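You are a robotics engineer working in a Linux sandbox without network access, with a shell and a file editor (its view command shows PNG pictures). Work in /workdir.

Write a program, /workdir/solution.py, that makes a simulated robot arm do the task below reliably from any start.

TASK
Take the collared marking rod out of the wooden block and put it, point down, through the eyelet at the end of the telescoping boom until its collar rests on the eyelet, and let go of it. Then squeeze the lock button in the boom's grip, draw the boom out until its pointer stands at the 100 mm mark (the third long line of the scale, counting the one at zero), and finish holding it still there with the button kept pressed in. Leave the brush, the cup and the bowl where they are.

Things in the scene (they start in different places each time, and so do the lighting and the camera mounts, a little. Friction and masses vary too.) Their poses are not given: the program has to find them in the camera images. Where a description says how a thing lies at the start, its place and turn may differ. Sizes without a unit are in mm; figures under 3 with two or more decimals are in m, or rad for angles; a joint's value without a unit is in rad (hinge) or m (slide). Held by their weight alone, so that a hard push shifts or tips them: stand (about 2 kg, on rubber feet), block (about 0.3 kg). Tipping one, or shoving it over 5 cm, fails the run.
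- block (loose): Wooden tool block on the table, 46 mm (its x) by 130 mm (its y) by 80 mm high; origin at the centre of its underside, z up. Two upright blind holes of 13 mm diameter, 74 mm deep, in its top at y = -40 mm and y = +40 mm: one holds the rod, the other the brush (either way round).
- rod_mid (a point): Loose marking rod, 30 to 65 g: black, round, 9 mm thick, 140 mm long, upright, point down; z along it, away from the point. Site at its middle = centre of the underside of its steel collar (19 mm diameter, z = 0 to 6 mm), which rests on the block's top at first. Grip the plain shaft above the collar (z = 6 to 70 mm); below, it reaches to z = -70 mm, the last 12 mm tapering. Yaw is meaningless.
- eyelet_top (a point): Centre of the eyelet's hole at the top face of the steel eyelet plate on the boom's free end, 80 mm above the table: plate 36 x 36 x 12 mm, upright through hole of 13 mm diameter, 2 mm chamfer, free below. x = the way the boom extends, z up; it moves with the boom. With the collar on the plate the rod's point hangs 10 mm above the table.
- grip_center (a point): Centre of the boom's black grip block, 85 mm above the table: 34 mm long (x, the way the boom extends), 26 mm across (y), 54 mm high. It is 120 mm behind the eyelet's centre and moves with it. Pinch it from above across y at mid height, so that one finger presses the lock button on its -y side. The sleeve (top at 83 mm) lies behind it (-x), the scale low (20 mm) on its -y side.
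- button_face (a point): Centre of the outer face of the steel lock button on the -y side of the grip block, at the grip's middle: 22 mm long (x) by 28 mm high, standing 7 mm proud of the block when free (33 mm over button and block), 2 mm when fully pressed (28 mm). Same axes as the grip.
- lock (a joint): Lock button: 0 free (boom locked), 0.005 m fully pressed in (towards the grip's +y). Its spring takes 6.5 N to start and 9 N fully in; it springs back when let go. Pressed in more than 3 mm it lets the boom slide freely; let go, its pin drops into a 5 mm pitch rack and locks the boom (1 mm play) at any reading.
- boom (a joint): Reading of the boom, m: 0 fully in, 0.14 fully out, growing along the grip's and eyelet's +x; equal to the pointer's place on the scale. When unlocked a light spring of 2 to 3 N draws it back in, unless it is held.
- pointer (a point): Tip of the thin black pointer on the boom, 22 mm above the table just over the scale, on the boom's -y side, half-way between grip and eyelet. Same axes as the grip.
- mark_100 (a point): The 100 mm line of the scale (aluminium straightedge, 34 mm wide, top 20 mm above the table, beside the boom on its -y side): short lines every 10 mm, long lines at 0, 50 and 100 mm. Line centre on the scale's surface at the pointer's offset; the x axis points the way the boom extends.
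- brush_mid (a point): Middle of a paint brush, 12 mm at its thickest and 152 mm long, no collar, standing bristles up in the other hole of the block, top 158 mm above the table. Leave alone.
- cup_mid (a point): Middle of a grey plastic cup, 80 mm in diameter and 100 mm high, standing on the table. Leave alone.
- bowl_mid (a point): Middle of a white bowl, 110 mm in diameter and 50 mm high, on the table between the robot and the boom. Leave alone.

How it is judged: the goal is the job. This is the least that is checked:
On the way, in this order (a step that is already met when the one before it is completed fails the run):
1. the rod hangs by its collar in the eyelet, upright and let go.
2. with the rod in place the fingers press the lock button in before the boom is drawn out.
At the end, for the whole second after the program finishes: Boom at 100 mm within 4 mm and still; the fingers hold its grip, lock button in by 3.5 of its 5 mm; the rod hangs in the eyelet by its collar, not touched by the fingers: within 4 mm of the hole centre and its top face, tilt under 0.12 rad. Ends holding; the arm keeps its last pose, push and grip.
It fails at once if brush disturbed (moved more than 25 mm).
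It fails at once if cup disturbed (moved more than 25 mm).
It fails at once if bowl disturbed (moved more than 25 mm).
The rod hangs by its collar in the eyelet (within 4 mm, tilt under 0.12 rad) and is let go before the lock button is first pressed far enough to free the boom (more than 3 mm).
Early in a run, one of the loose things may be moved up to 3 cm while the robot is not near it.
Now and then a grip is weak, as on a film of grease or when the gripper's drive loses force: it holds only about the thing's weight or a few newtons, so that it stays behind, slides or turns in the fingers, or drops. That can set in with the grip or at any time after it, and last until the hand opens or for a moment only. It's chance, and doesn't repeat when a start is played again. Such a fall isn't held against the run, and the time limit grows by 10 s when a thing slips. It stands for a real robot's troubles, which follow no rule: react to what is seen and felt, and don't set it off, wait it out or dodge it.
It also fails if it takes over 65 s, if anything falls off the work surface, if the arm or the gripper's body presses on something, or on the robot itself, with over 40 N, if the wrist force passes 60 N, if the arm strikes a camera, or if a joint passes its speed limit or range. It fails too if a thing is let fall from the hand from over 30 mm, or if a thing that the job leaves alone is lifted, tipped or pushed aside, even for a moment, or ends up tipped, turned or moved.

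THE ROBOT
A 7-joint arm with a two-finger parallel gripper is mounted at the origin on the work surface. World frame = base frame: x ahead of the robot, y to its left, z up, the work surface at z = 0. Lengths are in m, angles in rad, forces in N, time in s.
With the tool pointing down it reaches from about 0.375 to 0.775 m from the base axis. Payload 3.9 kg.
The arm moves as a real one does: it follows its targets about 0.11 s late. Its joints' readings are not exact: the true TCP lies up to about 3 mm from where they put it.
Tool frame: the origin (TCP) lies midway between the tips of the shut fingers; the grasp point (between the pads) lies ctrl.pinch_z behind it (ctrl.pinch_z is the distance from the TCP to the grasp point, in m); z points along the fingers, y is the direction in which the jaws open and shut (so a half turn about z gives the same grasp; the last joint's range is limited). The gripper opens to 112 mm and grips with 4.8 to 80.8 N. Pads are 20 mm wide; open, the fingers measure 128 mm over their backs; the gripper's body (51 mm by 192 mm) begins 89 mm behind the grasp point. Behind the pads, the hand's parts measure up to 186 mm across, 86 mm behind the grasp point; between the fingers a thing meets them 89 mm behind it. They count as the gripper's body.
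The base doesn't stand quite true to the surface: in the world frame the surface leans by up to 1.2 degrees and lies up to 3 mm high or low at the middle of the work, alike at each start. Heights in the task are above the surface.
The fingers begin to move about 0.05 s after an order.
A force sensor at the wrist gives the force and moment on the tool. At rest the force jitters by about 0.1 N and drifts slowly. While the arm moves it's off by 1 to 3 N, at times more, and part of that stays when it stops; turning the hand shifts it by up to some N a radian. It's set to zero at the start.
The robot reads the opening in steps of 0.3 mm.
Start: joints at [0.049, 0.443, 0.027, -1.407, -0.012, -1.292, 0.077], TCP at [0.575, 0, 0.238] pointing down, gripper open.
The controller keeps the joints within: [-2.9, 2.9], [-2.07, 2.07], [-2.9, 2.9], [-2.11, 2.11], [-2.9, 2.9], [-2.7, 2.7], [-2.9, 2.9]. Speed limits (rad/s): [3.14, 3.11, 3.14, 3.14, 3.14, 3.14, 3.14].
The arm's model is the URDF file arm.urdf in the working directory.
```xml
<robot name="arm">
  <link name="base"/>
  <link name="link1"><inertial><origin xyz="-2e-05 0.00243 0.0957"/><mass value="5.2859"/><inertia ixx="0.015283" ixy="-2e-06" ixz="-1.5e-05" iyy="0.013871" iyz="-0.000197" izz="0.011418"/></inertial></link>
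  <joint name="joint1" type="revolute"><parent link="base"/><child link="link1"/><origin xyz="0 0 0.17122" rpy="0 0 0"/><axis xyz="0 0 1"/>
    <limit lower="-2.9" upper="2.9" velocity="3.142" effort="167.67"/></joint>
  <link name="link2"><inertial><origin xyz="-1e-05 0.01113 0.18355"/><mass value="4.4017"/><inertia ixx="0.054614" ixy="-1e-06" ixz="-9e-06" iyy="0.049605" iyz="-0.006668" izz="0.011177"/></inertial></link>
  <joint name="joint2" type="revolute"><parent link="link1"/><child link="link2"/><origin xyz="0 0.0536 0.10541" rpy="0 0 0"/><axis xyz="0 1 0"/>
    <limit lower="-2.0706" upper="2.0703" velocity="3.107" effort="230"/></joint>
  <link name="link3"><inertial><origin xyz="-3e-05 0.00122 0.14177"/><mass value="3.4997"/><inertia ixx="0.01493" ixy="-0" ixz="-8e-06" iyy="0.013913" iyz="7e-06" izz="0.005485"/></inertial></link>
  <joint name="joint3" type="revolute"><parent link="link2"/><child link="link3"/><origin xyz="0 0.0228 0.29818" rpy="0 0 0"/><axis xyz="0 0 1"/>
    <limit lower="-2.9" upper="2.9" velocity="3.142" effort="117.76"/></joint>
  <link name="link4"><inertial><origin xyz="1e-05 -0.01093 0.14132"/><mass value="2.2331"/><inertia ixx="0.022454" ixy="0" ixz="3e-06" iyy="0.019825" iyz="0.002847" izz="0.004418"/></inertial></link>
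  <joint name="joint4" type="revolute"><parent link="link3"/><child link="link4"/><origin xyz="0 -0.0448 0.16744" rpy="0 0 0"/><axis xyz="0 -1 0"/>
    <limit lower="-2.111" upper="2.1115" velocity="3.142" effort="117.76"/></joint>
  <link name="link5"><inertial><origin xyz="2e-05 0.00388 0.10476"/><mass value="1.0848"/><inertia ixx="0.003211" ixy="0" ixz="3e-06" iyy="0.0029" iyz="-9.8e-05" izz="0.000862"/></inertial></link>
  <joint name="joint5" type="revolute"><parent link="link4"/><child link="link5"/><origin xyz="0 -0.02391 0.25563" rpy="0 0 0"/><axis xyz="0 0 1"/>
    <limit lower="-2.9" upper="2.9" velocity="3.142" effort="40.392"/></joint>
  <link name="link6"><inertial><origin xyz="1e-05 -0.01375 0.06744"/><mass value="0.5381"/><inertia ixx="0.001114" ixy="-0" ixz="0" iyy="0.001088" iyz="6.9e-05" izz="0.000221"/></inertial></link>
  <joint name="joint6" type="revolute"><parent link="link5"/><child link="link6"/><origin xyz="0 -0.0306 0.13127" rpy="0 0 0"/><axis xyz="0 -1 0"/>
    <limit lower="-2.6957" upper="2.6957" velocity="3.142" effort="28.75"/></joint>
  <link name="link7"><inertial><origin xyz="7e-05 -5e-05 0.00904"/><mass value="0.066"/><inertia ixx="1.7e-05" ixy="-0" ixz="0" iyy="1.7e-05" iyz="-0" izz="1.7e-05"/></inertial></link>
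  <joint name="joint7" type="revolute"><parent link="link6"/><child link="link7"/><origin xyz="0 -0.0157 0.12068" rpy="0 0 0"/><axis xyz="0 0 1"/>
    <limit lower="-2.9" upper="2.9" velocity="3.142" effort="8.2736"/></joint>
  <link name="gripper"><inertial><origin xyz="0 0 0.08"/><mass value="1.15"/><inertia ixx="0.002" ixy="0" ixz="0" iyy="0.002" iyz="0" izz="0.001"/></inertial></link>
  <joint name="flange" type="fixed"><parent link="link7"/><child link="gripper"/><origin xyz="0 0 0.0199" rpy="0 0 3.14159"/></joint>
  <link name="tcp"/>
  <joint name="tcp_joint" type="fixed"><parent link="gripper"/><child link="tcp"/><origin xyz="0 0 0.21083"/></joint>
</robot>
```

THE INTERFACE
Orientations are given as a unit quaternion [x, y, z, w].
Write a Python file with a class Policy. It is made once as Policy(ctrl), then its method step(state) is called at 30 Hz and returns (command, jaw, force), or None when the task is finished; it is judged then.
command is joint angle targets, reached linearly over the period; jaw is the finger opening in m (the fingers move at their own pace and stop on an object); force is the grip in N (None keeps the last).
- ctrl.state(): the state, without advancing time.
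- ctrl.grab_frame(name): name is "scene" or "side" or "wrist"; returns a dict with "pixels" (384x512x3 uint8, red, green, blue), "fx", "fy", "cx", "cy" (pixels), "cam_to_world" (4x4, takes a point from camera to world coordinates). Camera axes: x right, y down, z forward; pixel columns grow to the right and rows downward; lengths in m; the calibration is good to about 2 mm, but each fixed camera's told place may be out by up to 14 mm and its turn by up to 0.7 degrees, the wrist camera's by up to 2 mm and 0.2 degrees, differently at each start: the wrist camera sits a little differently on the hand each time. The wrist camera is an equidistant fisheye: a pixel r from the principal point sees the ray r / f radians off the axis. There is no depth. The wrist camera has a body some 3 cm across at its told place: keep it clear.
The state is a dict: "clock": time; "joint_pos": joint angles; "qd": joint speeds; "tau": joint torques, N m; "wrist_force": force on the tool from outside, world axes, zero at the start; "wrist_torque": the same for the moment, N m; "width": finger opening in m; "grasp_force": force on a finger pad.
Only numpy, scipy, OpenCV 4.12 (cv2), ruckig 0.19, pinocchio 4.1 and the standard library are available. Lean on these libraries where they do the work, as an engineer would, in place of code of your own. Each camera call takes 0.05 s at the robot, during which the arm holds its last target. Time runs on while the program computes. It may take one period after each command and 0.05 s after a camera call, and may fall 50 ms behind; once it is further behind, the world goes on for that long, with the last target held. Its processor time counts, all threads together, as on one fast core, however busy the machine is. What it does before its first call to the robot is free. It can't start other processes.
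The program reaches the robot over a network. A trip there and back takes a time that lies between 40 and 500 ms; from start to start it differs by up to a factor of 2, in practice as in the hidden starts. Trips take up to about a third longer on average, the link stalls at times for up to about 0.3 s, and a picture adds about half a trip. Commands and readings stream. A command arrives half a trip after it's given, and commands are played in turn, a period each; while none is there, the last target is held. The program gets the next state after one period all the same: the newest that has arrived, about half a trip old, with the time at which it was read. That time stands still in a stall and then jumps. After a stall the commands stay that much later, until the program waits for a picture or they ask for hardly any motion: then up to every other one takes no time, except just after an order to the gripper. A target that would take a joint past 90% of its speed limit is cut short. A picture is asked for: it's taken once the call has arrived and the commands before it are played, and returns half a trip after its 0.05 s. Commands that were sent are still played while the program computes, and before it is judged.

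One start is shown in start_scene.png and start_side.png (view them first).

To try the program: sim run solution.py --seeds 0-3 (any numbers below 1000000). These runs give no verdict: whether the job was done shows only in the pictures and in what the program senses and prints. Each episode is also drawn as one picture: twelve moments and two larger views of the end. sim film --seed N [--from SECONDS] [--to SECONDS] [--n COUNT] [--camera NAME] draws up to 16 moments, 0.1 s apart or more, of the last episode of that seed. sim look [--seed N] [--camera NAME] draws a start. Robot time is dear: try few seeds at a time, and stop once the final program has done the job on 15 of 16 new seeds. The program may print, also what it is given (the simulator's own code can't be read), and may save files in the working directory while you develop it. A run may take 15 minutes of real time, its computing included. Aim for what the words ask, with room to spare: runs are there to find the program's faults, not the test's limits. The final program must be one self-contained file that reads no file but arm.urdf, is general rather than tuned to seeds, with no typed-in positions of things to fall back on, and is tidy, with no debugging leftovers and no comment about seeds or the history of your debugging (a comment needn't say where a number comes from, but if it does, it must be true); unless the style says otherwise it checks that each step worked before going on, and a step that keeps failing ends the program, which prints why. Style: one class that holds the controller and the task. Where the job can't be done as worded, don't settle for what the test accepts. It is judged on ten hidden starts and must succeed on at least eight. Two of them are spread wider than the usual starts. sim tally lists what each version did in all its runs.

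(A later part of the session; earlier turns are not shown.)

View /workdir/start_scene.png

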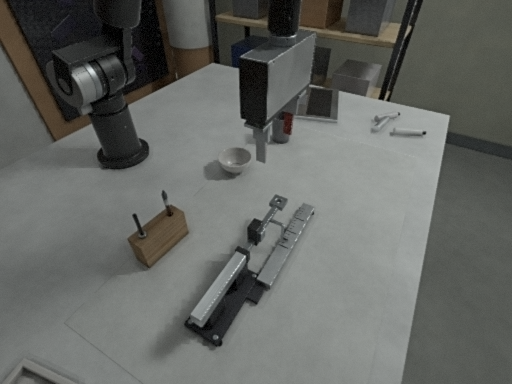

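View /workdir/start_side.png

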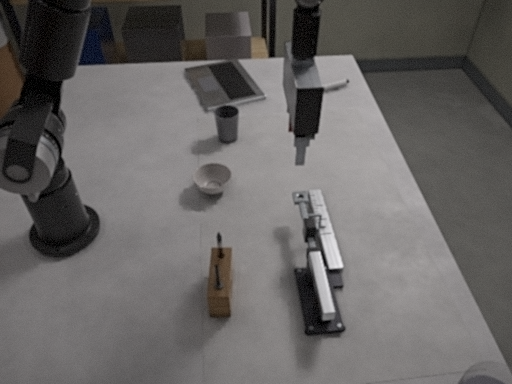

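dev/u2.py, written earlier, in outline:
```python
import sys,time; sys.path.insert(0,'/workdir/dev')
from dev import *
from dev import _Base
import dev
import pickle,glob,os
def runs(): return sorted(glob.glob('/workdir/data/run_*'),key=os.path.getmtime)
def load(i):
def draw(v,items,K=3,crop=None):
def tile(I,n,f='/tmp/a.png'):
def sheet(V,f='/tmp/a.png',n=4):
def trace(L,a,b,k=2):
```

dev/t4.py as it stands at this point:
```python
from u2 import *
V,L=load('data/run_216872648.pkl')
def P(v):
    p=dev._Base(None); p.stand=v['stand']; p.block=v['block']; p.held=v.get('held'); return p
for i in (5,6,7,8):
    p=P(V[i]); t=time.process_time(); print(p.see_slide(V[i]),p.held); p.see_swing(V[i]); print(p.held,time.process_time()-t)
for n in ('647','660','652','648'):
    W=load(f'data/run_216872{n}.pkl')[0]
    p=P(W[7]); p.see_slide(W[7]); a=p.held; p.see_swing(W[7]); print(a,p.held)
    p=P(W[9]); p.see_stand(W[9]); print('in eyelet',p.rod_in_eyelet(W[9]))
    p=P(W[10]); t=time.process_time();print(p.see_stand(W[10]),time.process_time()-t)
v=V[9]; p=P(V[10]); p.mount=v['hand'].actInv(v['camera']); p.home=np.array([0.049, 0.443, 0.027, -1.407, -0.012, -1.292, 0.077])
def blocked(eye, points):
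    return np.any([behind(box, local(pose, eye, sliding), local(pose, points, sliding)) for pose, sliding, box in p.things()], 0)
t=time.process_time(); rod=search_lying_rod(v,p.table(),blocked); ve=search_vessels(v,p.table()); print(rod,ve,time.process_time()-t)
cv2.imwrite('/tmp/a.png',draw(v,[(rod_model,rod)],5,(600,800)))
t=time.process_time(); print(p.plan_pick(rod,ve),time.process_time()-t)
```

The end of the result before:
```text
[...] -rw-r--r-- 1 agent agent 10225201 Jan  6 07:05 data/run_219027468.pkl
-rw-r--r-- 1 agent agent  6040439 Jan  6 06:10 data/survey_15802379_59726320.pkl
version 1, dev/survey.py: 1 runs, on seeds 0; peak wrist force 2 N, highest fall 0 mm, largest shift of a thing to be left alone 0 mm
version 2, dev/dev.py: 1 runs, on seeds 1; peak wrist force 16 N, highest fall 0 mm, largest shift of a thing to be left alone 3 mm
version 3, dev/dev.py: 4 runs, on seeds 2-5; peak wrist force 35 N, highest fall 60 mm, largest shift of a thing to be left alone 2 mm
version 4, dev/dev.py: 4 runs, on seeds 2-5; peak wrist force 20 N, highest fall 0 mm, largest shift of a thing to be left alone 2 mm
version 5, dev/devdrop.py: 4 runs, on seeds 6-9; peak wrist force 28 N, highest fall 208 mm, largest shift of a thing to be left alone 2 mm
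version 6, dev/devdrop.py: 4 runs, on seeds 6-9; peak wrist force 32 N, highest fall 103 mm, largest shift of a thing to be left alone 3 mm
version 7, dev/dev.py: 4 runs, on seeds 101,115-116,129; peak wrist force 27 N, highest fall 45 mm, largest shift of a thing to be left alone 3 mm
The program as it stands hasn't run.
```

```bash
cd /workdir; sed -n 336,352p solution.py; echo ......; sed -n 905,958p solution.py
```

```bash
cd /workdir; cat > /tmp/x.py <<'EOF'
import sys; sys.path.insert(0,'dev')
from u2 import *
I=[]
for f in ('data/run_218925375.pkl','data/run_218749987.pkl','data/run_216872648.pkl'):
    V,L=load(f)
    for i,v in enumerate(V):
        print(f,i,v['t'],v.get('held'),v.get('width'))
        if v.get('held') is not None and 'hand' in v and len(v['held'])==7:
            h=from_hand(v); im=draw(h,[(rod_model,v['held'])],3)
            im0=cv2.resize(v['rgb'][...,::-1].astype('u1'),None,fx=3,fy=3,interpolation=cv2.INTER_CUBIC)
            c=project(h,place(v['held'],np.array([[0,0,.02]])))[0]*3
            I.append(cv2.putText(cv2.getRectSubPix(im,(300,480),tuple(c)),f"{f[-8:-4]} {i} {v['t']:.1f}",(5,20),0,.6,(0,255,255),1))
tile(I,6)
EOF
python /tmp/x.py
```

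```text
    pixels, along, normal = in_picture(view, rows, pose)
    steps = np.arange(-reach - 2, reach + 2.1, 0.5)
    across = pixels[:, None] + steps[:, None] * normal[:, None]
    profile = np.mean([sample(image, across + k * along[:, None]) for k in (-1, 0, 1)], 0)
    slope = profile[:, 5:-1] + profile[:, 4:-2] - profile[:, 2:-4] - profile[:, 1:-5]
    before, after = profile[:, :-6], profile[:, 6:]
    dip = np.minimum(before, after) + (before + after) / 2 - profile[:, 2:-4] - profile[:, 4:-2]
    response = np.nan_to_num(np.choose(rows[:, 9:10].astype(int), [np.abs(slope), slope, -slope, dip])) / 2
    left, middle, right, steps = response[:, :-2], response[:, 1:-1], response[:, 2:], steps[4:-4]
    peaks = middle * (middle > left) * (middle >= right) * np.exp(-0.7 * (steps / reach) ** 2)
    best = np.arange(len(rows)), peaks.argmax(1)
    shift = 0.25 * (right - left)[best] / np.maximum((2 * middle - left - right)[best], 1e-6)
    found = (middle[best] > 0.04) & (peaks[best] > 0)
    return pixels + normal * (steps[best[1]] + shift * found)[:, None], normal, found


def fit(view, image, model, prior, spread, reaches=(5, 3, 2, 2), past_hand=True):
......
                yield from self.move(self.target.translation - max(lift - slide - 4 * MM, 0) * up, speed=0.06, limit=5)
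                yield from self.settle()
            return None
        lifted = start + (CARRY + ROD_HALF - HOLES[0, 2]) * up
        goal = np.r_[place(self.stand, EYELET + MM * np.array([-45, 45, 0]), True)[:2], lifted[2]]
        way = unit(goal - lifted)
        left = np.cross(Z, way)
        stops = [lifted, goal]
        if (brush - lifted) @ way > 0 and abs((brush - lifted) @ left) < BRUSH_CLEARANCE:
            around = brush - np.copysign(1.4 * BRUSH_CLEARANCE, (brush - lifted) @ left) * left
            stops.insert(1, np.r_[around[:2], lifted[2]])
        for stop in stops:
            if not (yield from self.move(stop, only_while=self.has_rod)):
                break
        view = yield from self.look()
        if not self.has_rod():
            self.say("the rod has left the fingers")
            return None
        if not self.see_stand(view):
            view = yield from self.measure_stand(EYELET + 60 * MM * Y, lifted[2] - self.table())
        if abs(self.see_slide(view)) > 3 * MM:
            self.say("the rod has slid in the fingers")
            self.see_swing(view)
        return self.over_boom()

    def things(self):
        """(pose, whether it moves with the boom, box) of everything that has been located."""
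        holes = [np.array([hole - 8 * MM, np.r_[hole[:2] + 8 * MM, BRUSH_TOP]]) for hole in HOLES]
        return ([(self.stand, False, box) for box in (SCALE, BASE, SLEEVE)]
                + [(self.stand, True, box) for box in (GRIP, BUTTON, BAR, PLATE, BRACKET)]
                + [(self.block, False, box) for box in (BLOCK, *holes)])

    def find_rod_on_table(self):
        """Returns the pose of the fallen rod and the vessels seen near it."""
        def blocked(eye, points):
            return np.any([behind(box, local(pose, eye, sliding), local(pose, points, sliding))
                           for pose, sliding, box in self.things()], 0)

        eyelet, block = place(self.stand, EYELET, True), self.block[:3]
        for share in (0.4, -0.4, 1.3, 0.9):
            view = yield from self.look_from(eyelet + share * (block - eyelet), HIGH - 40 * MM, self.over_boom())
            rod, vessels = search_lying_rod(view, self.table(), blocked), search_vessels(view, self.table())
            if rod is not None:
                view = yield from self.look_from(rod[:3], CLEAR, self.over_boom())
                closer = search_lying_rod(view, self.table(), blocked)
                if closer is not None and np.linalg.norm(closer[:3] - rod[:3]) < 12 * MM:
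                    rod = closer
                return rod, vessels + search_vessels(view, self.table())
        raise Failure("the rod is neither in the block nor in the eyelet, nor in sight on the table")

    def touches(self, points, vessels):
        """Whether any of the points comes close to a located thing or a vessel."""
        points = points[points[:, 2] < self.table() + BRUSH_TOP + 10 * MM]
        return (any(inside(box, local(pose, points, sliding), 4 * MM).any() for pose, sliding, box in self.things())
```

```text
data/run_218925375.pkl 0 0.0 None 0.11221900000000001
data/run_218925375.pkl 1 0.0 None 0.11221900000000001
data/run_218925375.pkl 2 0.0 None None
data/run_218925375.pkl 3 2.7583 None 0.040141
data/run_218925375.pkl 4 3.9583 None 0.040141
data/run_218925375.pkl 5 5.65 [-0.0001 -0.     -0.0205 -0.      0.0007  0.      0.    ] 0.008204000000000001
data/run_218925375.pkl 6 6.675 [-0.0001  0.     -0.023   0.      0.0007  0.      0.    ] 0.008204000000000001
data/run_218925375.pkl 7 8.8667 [-0.0001  0.     -0.023   0.      0.0007  0.      0.    ] 0.008204000000000001
data/run_218925375.pkl 8 10.025 [-0.0049  0.     -0.0225  0.      0.2107  0.      0.    ] 0.008204000000000001
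data/run_218925375.pkl 9 11.4417 [-0.0049  0.     -0.0225  0.      0.2107  0.      0.    ] 0.008204000000000001
data/run_218925375.pkl 10 13.0833 [-0.0049  0.     -0.0225  0.      0.2107  0.      0.    ] 0.008204000000000001
data/run_218925375.pkl 11 15.2167 [-0.0049  0.     -0.0225  0.      0.2107  0.      0.    ] 0.008204000000000001
data/run_218925375.pkl 12 16.2333 [-0.0024  0.     -0.0189  0.      0.1207  0.      0.    ] 0.008204000000000001
data/run_218925375.pkl 13 17.6583 [-0.0024  0.     -0.0189  0.      0.1207  0.      0.    ] 0.008204000000000001
data/run_218925375.pkl 14 19.6833 [-0.0024  0.     -0.0189  0.      0.1207  0.      0.    ] 0.008204000000000001
data/run_218925375.pkl 15 22.1083 None 0.055963000000000006
data/run_218925375.pkl 16 24.0667 None 0.040141
data/run_218925375.pkl 17 25.4917 None 0.040141
data/run_218925375.pkl 18 27.1 None 0.040141
data/run_218925375.pkl 19 29.525 None 0.040141
data/run_218925375.pkl 20 30.9 None 0.040141
data/run_218749987.pkl 0 0.0 None 0.11221900000000001
data/run_218749987.pkl 1 0.0 None 0.11221900000000001
data/run_218749987.pkl 2 0.0 None None
data/run_218749987.pkl 3 2.6917 None 0.040141
data/run_218749987.pkl 4 3.5333 None 0.040141
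data/run_218749987.pkl 5 4.7917 None 0.040141
data/run_218749987.pkl 6 6.475 [-0.0003  0.     -0.0212  0.      0.0002  0.      0.    ] 0.008204000000000001
data/run_218749987.pkl 7 7.5083 [-0.0003  0.     -0.0212  0.      0.0002  0.      0.    ] 0.008204000000000001
data/run_218749987.pkl 8 9.875 [-0.0003  0.     -0.018   0.      0.0002  0.      0.    ] 0.008204000000000001
data/run_218749987.pkl 9 10.9333 [-0.0003  0.     -0.024   0.      0.0002  0.      0.    ] 0.008204000000000001
data/run_218749987.pkl 10 12.3583 [-0.0003  0.     -0.024   0.      0.0002  0.      0.    ] 0.008204000000000001
data/run_218749987.pkl 11 14.8083 [-0.0003  0.     -0.026   0.      0.0002  0.      0.    ] 0.008204000000000001
data/run_218749987.pkl 12 17.2 None 0.055963000000000006
data/run_218749987.pkl 13 21.4583 None 0.027835000000000002
data/run_218749987.pkl 14 24.0583 None 0.027835000000000002
data/run_218749987.pkl 15 25.0583 None 0.027835000000000002
data/run_218749987.pkl 16 25.7167 None 0.027835000000000002
data/run_216872648.pkl 0 0.0 None 0.11221900000000001
data/run_216872648.pkl 1 0.0 None 0.11221900000000001
data/run_216872648.pkl 2 0.0 None None
data/run_216872648.pkl 3 2.6667 None 0.040141
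data/run_216872648.pkl 4 3.775 None 0.040141
data/run_216872648.pkl 5 5.4333 [-0.0003  0.     -0.0213  0.     -0.0006  0.      0.    ] 0.008204000000000001
data/run_216872648.pkl 6 6.475 [-0.0003  0.     -0.0213  0.     -0.0006  0.      0.    ] 0.008204000000000001
data/run_216872648.pkl 7 8.5917 [-0.0003  0.     -0.0213  0.     -0.0006  0.      0.    ] 0.008204000000000001
data/run_216872648.pkl 8 9.6667 [-0.0003  0.     -0.0213  0.     -0.0006  0.      0.    ] 0.008497000000000001
data/run_216872648.pkl 9 14.8583 [-0.0003  0.     -0.0213  0.     -0.0006  0.      0.    ] 0.055963000000000006
data/run_216872648.pkl 10 16.75 [-0.0003  0.     -0.0213  0.     -0.0006  0.      0.    ] 0.040141
```

View /tmp/a.png

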